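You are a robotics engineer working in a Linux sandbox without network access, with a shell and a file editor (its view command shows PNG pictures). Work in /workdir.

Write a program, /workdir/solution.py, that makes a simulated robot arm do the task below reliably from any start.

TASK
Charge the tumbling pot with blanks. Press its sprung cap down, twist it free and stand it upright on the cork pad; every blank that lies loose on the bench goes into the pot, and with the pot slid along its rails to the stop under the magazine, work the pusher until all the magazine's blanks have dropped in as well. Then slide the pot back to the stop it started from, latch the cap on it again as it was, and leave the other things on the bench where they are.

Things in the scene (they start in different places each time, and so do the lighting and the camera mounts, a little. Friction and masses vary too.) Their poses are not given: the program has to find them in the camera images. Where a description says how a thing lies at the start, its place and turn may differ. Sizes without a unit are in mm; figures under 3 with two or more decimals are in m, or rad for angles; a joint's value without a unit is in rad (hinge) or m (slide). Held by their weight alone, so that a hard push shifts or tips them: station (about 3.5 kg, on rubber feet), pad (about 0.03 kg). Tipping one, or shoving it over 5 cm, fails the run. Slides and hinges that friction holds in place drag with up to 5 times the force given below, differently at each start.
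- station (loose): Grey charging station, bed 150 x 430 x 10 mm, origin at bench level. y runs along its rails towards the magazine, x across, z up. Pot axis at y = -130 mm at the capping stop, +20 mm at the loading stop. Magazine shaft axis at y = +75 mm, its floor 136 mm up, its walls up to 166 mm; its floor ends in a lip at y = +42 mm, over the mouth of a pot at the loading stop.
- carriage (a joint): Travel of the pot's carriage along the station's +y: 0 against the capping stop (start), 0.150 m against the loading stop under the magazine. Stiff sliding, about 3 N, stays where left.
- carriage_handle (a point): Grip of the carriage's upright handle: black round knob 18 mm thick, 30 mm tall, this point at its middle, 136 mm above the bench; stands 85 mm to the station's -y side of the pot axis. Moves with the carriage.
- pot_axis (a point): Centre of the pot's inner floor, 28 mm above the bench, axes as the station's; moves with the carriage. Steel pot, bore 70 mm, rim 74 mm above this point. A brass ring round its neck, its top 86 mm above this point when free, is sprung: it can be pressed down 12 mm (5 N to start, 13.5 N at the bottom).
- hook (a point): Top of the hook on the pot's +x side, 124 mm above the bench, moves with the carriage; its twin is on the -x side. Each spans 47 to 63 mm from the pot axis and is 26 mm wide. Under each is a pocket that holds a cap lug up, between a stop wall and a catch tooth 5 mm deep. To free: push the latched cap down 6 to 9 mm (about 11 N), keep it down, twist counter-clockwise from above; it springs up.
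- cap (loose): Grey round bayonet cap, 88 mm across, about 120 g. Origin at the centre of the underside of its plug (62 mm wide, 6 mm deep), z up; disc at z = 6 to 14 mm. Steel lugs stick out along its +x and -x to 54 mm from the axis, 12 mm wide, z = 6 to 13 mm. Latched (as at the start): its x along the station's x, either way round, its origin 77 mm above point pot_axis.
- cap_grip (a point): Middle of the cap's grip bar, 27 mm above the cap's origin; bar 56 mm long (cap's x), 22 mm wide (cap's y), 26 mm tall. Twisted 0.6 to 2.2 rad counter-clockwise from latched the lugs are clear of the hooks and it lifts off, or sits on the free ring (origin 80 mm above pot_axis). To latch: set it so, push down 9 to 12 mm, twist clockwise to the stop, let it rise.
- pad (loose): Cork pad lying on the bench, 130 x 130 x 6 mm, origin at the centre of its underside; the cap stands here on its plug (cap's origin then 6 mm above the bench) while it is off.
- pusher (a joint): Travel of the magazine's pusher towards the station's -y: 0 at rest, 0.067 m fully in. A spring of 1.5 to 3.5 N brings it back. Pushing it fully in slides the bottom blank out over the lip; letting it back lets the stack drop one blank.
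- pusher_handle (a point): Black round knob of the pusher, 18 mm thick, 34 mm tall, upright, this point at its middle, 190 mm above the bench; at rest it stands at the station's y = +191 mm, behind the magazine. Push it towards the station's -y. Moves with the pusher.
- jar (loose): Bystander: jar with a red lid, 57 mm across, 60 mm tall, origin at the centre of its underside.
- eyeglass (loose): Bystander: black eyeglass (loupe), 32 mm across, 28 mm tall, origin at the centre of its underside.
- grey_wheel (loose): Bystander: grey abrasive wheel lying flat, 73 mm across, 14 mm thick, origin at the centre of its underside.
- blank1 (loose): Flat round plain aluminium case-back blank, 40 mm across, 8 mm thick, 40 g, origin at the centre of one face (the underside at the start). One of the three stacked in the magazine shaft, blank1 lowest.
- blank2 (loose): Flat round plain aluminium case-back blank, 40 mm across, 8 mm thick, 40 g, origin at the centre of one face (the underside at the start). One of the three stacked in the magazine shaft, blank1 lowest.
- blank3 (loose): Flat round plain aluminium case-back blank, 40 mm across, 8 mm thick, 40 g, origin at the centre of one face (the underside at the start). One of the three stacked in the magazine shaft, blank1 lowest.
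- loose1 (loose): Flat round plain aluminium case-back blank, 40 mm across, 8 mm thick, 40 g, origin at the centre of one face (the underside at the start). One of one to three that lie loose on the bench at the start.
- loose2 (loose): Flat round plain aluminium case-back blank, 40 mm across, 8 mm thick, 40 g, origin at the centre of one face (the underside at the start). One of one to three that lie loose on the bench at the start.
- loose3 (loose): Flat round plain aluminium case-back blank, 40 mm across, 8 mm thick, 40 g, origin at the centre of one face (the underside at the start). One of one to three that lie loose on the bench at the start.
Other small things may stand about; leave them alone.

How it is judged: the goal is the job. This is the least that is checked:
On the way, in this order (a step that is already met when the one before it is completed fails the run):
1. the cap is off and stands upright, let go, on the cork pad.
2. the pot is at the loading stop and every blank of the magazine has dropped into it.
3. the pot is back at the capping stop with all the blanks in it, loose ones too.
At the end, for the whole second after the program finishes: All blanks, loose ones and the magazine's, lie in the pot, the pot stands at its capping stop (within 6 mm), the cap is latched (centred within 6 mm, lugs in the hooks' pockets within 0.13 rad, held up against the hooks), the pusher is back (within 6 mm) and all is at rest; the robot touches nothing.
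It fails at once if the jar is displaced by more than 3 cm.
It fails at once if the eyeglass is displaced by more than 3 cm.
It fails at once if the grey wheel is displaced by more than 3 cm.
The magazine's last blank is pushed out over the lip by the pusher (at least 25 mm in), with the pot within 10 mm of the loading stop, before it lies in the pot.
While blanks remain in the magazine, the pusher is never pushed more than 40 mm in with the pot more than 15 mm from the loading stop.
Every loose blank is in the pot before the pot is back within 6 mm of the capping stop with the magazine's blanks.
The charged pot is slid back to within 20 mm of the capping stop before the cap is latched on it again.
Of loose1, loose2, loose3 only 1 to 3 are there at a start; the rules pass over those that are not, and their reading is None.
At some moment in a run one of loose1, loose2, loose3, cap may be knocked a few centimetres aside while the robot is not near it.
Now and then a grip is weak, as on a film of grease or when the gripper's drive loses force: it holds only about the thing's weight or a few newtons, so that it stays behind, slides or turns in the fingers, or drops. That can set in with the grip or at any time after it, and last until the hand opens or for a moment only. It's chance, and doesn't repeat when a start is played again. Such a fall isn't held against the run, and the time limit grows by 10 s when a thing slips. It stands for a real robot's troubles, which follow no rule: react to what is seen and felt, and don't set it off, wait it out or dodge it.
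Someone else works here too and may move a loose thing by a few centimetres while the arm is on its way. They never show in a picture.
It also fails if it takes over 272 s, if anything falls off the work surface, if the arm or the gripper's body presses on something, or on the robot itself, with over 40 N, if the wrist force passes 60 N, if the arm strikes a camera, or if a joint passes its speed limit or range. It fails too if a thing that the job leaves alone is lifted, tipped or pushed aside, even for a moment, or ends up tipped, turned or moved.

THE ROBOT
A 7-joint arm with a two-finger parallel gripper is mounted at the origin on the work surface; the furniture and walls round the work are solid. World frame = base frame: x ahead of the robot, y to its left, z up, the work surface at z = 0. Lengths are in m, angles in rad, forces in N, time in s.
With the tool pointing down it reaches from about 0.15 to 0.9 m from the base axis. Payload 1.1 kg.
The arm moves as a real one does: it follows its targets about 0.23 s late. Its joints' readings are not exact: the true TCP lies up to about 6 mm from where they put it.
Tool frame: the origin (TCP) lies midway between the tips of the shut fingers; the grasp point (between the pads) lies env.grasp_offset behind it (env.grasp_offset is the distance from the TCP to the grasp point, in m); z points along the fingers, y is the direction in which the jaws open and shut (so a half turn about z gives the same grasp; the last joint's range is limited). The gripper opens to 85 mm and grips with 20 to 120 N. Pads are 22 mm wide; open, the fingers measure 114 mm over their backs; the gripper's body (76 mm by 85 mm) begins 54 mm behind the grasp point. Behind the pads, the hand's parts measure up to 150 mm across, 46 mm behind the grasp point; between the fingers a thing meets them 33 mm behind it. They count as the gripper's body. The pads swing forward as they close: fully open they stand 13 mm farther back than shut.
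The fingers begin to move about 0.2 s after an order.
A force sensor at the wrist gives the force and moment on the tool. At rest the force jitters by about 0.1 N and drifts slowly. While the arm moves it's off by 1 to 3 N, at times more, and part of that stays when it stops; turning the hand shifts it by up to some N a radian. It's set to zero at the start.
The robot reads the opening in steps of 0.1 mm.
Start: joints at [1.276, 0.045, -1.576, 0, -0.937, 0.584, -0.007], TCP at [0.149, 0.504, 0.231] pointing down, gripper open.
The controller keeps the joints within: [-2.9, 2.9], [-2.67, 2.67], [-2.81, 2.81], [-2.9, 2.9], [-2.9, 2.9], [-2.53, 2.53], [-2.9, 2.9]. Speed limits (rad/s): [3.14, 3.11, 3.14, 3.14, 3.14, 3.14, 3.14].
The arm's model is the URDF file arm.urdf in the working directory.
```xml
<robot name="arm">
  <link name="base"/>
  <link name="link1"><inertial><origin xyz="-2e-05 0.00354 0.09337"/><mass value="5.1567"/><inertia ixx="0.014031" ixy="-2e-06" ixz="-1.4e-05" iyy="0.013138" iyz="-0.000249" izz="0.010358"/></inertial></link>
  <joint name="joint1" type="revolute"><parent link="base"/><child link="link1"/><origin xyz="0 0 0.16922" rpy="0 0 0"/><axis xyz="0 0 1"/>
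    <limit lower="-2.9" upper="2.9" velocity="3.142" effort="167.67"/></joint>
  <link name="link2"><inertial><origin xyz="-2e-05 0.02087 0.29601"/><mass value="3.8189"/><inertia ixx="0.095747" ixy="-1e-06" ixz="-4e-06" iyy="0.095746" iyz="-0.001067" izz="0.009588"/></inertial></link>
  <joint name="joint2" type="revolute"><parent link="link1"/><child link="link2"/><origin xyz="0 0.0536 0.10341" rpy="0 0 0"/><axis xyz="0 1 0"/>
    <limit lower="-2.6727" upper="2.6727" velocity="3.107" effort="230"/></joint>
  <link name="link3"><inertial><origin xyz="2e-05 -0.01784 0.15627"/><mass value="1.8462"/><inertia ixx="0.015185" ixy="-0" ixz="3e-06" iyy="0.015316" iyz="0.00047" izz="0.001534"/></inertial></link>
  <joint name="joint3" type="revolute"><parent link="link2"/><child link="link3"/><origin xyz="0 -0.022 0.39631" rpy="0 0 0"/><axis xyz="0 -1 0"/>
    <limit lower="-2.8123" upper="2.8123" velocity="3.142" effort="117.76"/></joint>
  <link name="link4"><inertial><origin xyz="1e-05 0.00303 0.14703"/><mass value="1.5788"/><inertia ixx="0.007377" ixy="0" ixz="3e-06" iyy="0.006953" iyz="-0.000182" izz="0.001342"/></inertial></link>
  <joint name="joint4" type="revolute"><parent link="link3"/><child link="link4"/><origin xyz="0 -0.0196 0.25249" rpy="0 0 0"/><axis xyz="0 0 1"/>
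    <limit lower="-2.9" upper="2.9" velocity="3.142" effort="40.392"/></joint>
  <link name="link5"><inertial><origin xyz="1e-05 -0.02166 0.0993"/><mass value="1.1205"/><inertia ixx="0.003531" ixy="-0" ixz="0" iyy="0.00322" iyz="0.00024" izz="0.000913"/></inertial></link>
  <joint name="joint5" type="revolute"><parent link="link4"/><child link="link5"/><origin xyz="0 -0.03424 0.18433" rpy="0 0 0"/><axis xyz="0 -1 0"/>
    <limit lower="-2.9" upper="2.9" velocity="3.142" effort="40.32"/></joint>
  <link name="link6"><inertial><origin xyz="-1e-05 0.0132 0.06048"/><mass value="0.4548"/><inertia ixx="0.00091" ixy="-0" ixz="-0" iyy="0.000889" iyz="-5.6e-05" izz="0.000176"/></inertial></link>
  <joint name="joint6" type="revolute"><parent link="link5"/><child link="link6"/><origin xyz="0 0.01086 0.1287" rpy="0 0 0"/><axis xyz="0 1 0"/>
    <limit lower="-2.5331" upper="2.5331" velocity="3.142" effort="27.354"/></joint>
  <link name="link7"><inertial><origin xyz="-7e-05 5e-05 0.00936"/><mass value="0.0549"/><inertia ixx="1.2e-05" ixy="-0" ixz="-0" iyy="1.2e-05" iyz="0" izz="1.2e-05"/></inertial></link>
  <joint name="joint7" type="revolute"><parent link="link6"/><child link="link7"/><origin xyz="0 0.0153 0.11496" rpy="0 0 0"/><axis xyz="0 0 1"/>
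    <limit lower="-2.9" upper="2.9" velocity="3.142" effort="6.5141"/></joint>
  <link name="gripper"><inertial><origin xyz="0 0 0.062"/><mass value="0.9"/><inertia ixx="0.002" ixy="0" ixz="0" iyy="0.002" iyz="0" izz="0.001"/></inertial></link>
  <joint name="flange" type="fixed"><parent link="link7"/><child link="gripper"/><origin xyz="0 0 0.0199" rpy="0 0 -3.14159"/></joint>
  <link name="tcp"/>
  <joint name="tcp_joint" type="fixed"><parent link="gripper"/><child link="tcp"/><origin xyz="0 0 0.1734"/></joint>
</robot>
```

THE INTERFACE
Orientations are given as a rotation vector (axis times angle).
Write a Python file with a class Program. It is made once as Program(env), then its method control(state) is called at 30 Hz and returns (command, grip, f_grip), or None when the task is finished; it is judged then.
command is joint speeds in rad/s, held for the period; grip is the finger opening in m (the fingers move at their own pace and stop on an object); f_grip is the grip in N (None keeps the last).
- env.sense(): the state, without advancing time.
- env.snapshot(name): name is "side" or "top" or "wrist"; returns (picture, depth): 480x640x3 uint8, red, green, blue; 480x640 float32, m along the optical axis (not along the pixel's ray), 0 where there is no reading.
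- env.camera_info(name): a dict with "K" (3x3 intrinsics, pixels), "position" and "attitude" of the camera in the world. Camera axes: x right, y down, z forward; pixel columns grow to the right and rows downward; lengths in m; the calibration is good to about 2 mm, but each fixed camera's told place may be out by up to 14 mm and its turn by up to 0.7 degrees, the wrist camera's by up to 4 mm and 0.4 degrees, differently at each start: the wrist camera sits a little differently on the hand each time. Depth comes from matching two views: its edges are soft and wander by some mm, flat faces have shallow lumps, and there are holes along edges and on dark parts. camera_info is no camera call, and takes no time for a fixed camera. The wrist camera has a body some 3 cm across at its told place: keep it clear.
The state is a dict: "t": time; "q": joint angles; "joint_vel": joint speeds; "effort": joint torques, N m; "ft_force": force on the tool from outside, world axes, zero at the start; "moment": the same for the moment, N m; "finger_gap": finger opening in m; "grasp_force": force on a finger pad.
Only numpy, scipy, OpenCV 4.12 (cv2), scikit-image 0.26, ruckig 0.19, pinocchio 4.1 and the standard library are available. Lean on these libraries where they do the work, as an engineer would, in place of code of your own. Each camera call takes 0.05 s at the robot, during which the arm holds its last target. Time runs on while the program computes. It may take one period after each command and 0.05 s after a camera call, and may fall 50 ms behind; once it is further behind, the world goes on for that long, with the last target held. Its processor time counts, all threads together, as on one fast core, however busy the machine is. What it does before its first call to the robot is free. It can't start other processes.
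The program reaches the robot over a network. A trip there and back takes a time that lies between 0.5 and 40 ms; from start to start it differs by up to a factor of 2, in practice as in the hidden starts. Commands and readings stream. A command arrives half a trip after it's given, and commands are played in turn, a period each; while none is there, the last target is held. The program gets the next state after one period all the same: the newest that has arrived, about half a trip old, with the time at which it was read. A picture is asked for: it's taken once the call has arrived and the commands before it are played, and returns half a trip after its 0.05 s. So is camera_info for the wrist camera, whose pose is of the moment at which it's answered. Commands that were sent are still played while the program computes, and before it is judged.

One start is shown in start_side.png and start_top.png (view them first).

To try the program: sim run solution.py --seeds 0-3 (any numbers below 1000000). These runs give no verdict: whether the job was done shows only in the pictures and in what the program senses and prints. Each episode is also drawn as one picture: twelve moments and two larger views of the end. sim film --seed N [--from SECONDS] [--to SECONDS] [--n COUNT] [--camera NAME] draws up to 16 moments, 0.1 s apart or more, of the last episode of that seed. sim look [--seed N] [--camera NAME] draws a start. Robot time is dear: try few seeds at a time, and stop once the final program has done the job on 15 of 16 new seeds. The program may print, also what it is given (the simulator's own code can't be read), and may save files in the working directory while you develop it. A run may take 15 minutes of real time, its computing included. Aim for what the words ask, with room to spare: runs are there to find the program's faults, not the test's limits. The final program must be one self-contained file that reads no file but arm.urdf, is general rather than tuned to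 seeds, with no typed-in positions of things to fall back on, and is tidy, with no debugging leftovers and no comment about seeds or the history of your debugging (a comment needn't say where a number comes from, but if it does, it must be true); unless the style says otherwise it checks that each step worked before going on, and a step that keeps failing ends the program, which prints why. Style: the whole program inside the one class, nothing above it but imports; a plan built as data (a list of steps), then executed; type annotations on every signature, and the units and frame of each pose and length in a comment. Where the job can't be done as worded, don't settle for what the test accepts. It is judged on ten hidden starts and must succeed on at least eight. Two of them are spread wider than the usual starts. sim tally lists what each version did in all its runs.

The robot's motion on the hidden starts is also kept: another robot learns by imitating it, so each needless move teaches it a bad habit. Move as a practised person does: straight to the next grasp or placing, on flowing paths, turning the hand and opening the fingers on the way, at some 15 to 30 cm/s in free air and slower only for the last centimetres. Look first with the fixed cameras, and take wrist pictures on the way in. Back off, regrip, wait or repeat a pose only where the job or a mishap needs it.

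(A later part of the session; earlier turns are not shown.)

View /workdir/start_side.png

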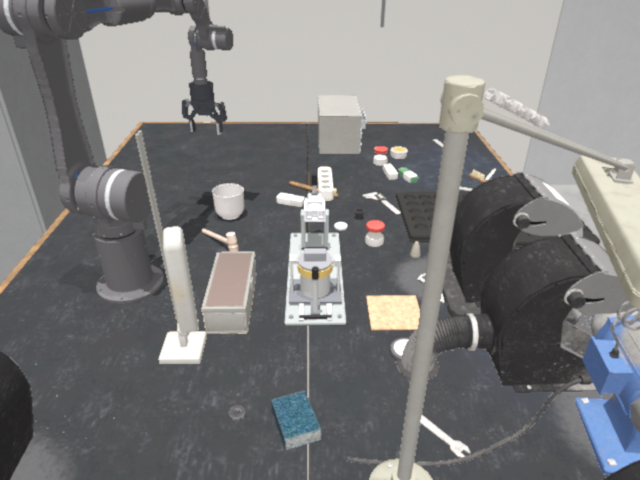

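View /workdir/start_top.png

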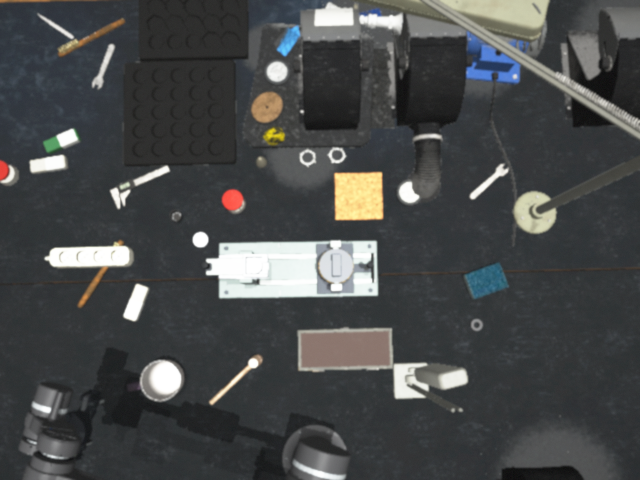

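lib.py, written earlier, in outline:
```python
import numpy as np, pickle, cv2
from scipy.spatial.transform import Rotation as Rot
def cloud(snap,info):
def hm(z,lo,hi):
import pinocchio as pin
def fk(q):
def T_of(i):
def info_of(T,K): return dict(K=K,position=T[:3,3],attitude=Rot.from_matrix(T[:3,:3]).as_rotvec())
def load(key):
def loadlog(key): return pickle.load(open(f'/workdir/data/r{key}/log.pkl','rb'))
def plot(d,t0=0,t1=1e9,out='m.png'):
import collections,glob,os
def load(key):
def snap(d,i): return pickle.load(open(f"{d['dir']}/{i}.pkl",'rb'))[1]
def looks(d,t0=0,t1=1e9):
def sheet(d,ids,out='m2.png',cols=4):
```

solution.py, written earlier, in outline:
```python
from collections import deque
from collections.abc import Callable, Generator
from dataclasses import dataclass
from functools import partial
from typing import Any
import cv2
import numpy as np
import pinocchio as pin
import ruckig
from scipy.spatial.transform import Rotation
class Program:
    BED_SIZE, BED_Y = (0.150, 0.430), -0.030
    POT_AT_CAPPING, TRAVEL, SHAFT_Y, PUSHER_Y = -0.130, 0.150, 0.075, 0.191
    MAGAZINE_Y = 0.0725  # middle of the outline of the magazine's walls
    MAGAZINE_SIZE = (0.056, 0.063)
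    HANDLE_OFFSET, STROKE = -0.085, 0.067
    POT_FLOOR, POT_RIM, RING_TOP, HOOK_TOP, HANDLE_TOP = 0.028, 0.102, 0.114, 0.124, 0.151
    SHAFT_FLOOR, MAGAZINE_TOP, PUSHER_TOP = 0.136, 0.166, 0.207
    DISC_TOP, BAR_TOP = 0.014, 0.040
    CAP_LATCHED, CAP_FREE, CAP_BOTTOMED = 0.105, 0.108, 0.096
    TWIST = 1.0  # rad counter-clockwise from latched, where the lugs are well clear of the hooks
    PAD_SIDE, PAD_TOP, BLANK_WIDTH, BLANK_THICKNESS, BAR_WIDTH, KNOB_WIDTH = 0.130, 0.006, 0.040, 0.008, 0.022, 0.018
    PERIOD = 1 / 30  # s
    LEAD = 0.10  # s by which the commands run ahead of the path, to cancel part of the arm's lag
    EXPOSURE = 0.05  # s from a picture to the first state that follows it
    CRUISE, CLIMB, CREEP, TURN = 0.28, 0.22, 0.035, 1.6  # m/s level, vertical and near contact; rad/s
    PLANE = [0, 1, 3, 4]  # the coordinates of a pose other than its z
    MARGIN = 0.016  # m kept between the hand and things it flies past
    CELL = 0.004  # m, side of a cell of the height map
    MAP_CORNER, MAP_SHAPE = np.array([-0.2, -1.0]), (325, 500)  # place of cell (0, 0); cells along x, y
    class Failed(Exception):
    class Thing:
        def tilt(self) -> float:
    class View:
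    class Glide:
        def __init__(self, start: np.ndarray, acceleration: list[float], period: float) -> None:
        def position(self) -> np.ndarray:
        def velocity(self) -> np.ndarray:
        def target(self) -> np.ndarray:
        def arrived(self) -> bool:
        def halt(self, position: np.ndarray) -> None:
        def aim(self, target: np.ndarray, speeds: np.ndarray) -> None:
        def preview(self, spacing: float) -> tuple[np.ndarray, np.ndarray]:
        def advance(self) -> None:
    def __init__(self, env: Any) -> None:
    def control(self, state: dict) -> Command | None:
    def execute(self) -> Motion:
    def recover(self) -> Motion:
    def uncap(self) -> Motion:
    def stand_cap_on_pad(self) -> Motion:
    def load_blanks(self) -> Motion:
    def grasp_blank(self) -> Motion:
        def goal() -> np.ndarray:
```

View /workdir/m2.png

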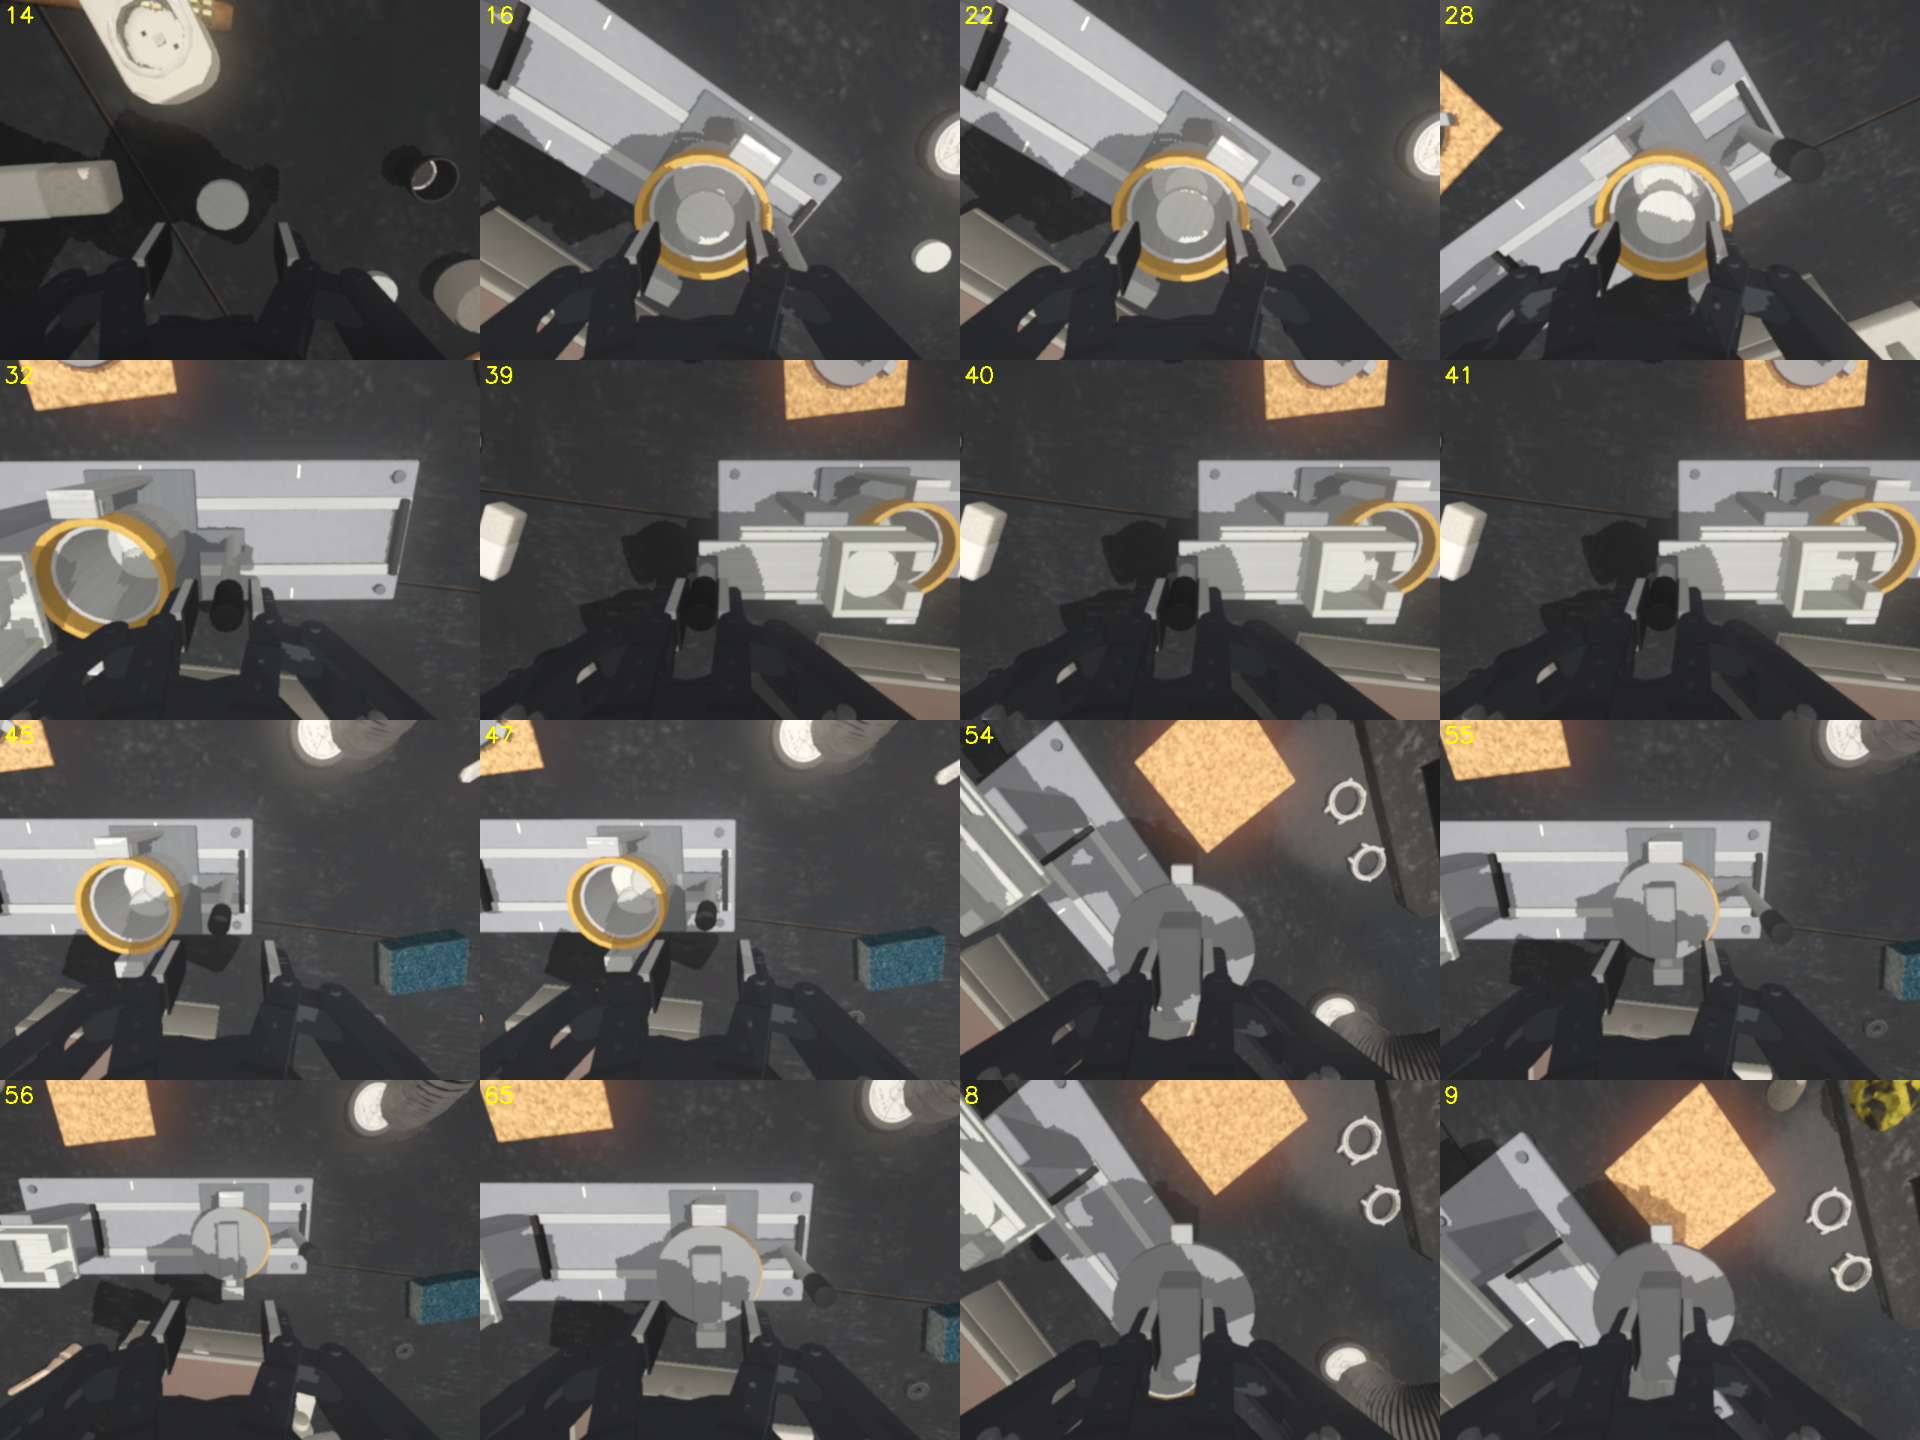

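```bash
cd /workdir; python - <<'E'
from lib import *
import solution
d=load('0.3638')
trace(d,70.6,71.5,3)
p=solution.Program(None);K=d['infos'][0][1]['K']
X=np.linalg.inv(fk(d['log'][0][0]['q']))@T_of(d['infos'][0][1])
p.mount=d['mount'][0];p.wrist_rays=(p.pixel_rays(K)@np.float32(X[:3,:3].T))[::2,::2].copy();p.state={'t':0}
for l in d['looks']:
    if l['i'] in(16,17,22,28,31,32,42,45,49,54,8,9):
        p.held=None;p.bench=l['bench'];v=p.wrist_view(*snap(d,l['i']),pin.SE3(l['tool']));c=l['things']['pot']['place']
        if l['held']=='cap':
            q=v.points.reshape(-1,3);r=np.linalg.norm(q[:,:2]-l['tool'][:2,3],axis=1);h=l['tool'][2,3]-p.bench-q[:,2];print('hang',np.nanpercentile(h[(r>.031)&(r<.041)&(h<.04)],[5,50,95]));continue
        m=p.is_cork(v)&(abs(v.points[...,2]-.114)<.002);q=v.points[m];r=np.linalg.norm(q[:,:2]-c,axis=1)
        s=np.linalg.lstsq(np.c_[2*q[:,:2],np.ones(len(q))],(q[:,:2]**2).sum(1))[0]
        h=v.points[p.near(v,c,.029)][:,2]
        print(l['i'],len(q),c,s[:2],np.sqrt(s[2]+s[:2]@s[:2]).round(4),np.percentile(np.linalg.norm(q[:,:2]-s[:2],axis=1),[2,50,98]),'fill',np.percentile(h,[10,50,90,97])-.028)
ts=np.array([l[0]['t'] for l in d['log']])
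print([(round(l['t']-ts[ts<l['t']][-1],3),round(l['bench']*1e3,1)) for l in d['looks']])
E
```

```text
70.60 ref 527.1 -108.9 h116.5 0.161 err 0.8 0.2 3.1 0.001 -0.002 F [-1.7  0.2  3. ] M [0.06 0.06 0.03] gap 20.9 62
70.70 ref 527.1 -108.9 h113.5 0.161 err 0.8 0.2 5.6 0.001 -0.002 F [-4.2 -0.2  8.7] M [0.06 0.27 0.  ] gap 20.9 63
70.80 ref 527.1 -108.9 h111.2 0.161 err 0.8 0.2 6.0 0.001 -0.002 F [-4.3  0.3 10.8] M [0.07 0.37 0.03] gap 20.9 63
70.90 ref 527.1 -108.9 h111.0 0.155 err 0.8 0.2 3.8 0.006 -0.001 F [-5.2 -0.2 11.5] M [0.05 0.35 0.02] gap 20.9 63
71.00 ref 527.1 -108.9 h111.0 0.135 err 0.8 0.2 3.3 0.025 -0.001 F [-7.3  0.1 19.7] M [0.17 0.58 0.11] gap 20.9 64
71.10 ref 527.1 -108.9 h111.0 0.127 err 0.8 0.2 3.3 0.021 -0.001 F [-7.5 -0.8 19.8] M [0.13 0.59 0.34] gap 20.9 64
71.20 ref 527.1 -108.9 h111.0 0.127 err 0.9 0.0 3.3 0.011 -0.002 F [-8.2 -4.1 19.3] M [-0.55  0.69  0.63] gap 20.9 64
71.30 ref 527.1 -108.9 h111.3 0.127 err 1.0 -0.1 3.0 0.007 -0.002 F [-8.4 -4.4 19.3] M [-0.63  0.69  0.67] gap 20.9 64
71.40 ref 527.1 -108.9 h114.2 0.127 err 1.0 -0.2 0.1 0.006 -0.002 F [-8.1 -4.2 18.8] M [-0.67  0.66  0.68] gap 20.9 64
71.50 ref 527.1 -108.9 h117.7 0.127 err 1.0 -0.1 -3.5 0.002 -0.002 F [-1.8  1.8  7.5] M [ 0.05  0.18 -0.02] gap 23.4 4
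hang [0.0022 0.0027 0.0031]
hang [0.0023 0.0028 0.0032]
16 932 [ 0.5229 -0.1138] [ 0.5237 -0.1132] 0.0418 [0.0395 0.0417 0.0443] fill [0.0001 0.0786 0.0791 0.0793]
17 835 [ 0.5241 -0.1141] [ 0.5245 -0.1142] 0.0418 [0.0395 0.0417 0.0443] fill [0.0003 0.008  0.0086 0.0088]
22 957 [ 0.5246 -0.1147] [ 0.5236 -0.1132] 0.0418 [0.0393 0.0417 0.0444] fill [0.0032 0.0777 0.0782 0.0783]
28 952 [ 0.5221 -0.114 ] [ 0.5234 -0.1138] 0.0417 [0.0393 0.0416 0.0441] fill [0.0136 0.0787 0.0791 0.0793]
31 629 [ 0.5237 -0.1144] [ 0.5241 -0.1141] 0.0417 [0.0393 0.0416 0.0441] fill [0.012  0.0164 0.0271 0.0286]
32 868 [0.5039 0.0406] [0.5044 0.0314] 0.0417 [0.0392 0.0417 0.0442] fill [0.015  0.07   0.1242 0.1311]
42 309 [0.504  0.0357] [0.5042 0.036 ] 0.0419 [0.0397 0.0418 0.044 ] fill [0.0163 0.0345 0.1232 0.1379]
45 602 [ 0.5245 -0.1133] [ 0.5246 -0.1136] 0.0418 [0.0394 0.0418 0.0442] fill [0.0163 0.0343 0.0442 0.0461]
49 974 [ 0.5252 -0.1127] [ 0.5242 -0.1139] 0.0419 [0.0394 0.0418 0.0444] fill [0.0162 0.0349 0.0454 0.0467]
hang [0.0026 0.0029 0.0034]
[(np.float64(0.058), np.float64(-4.4)), (np.float64(0.058), np.float64(-4.1)), (np.float64(0.067), np.float64(-4.2)), (np.float64(0.058), np.float64(-4.3)), (np.float64(0.058), np.float64(-4.8)), (np.float64(0.058), np.float64(-5.0)), (np.float64(0.058), np.float64(-5.4)), (np.float64(0.067), np.float64(-7.1)), (np.float64(0.058), np.float64(-6.0)), (np.float64(0.058), np.float64(-5.8)), (np.float64(0.058), np.float64(-5.7)), (np.float64(0.058), np.float64(-6.0)), (np.float64(0.067), np.float64(-7.6)), (np.float64(0.058), np.float64(-4.8)), (np.float64(0.058), np.float64(-5.0)), (np.float64(0.058), np.float64(-5.2)), (np.float64(0.058), np.float64(-5.9)), (np.float64(0.067), np.float64(-7.8)), (np.float64(0.058), np.float64(-6.2)), (np.float64(0.058), np.float64(-5.5)), (np.float64(0.067), np.float64(-5.1)), (np.float64(0.058), np.float64(-5.2)), (np.float64(0.067), np.float64(-7.0)), (np.float64(0.058), np.float64(-5.7)), (np.float64(0.058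), np.float64(-5.8)), (np.float64(0.067), np.float64(-5.1)), (np.float64(0.058), np.float64(-5.0)), (np.float64(0.167), np.float64(-5.1)), (np.float64(0.058), np.float64(-5.0)), (np.float64(0.067), np.float64(-5.0)), (np.float64(0.058), np.float64(-4.9)), (np.float64(0.117), np.float64(-3.4)), (np.float64(0.058), np.float64(-4.9)), (np.float64(0.058), np.float64(-4.9)), (np.float64(0.067), np.float64(-4.8)), (np.float64(0.058), np.float64(-4.8)), (np.float64(0.067), np.float64(-4.9)), (np.float64(0.058), np.float64(-4.9)), (np.float64(0.058), np.float64(-4.9)), (np.float64(0.067), np.float64(-4.7)), (np.float64(0.058), np.float64(-4.9)), (np.float64(0.058), np.float64(-5.2)), (np.float64(0.058), np.float64(-5.2)), (np.float64(0.117), np.float64(-5.3)), (np.float64(0.067), np.float64(-7.1)), (np.float64(0.058), np.float64(-5.2)), (np.float64(0.117), np.float64(-5.2)), (np.float64(0.058), np.float64(-5.2)), (np.float64(0.058), np.float64(-5.6)), (np.float64(0.067), np.float64(-7.4)), (np.float64(0.058), np.float64(-5.8)), (np.float64(0.058), np.float64(-5.4)), (np.float64(0.058), np.float64(-5.1)), (np.float64(0.058), np.float64(-4.9)), (np.float64(0.117), np.float64(-3.4)), (np.float64(0.058), np.float64(-4.9)), (np.float64(0.058), np.float64(-5.1)), (np.float64(0.058), np.float64(-5.1)), (np.float64(0.058), np.float64(-4.9)), (np.float64(0.117), np.float64(-3.4)), (np.float64(0.058), np.float64(-4.9)), (np.float64(0.058), np.float64(-5.0)), (np.float64(0.058), np.float64(-5.1))]
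```

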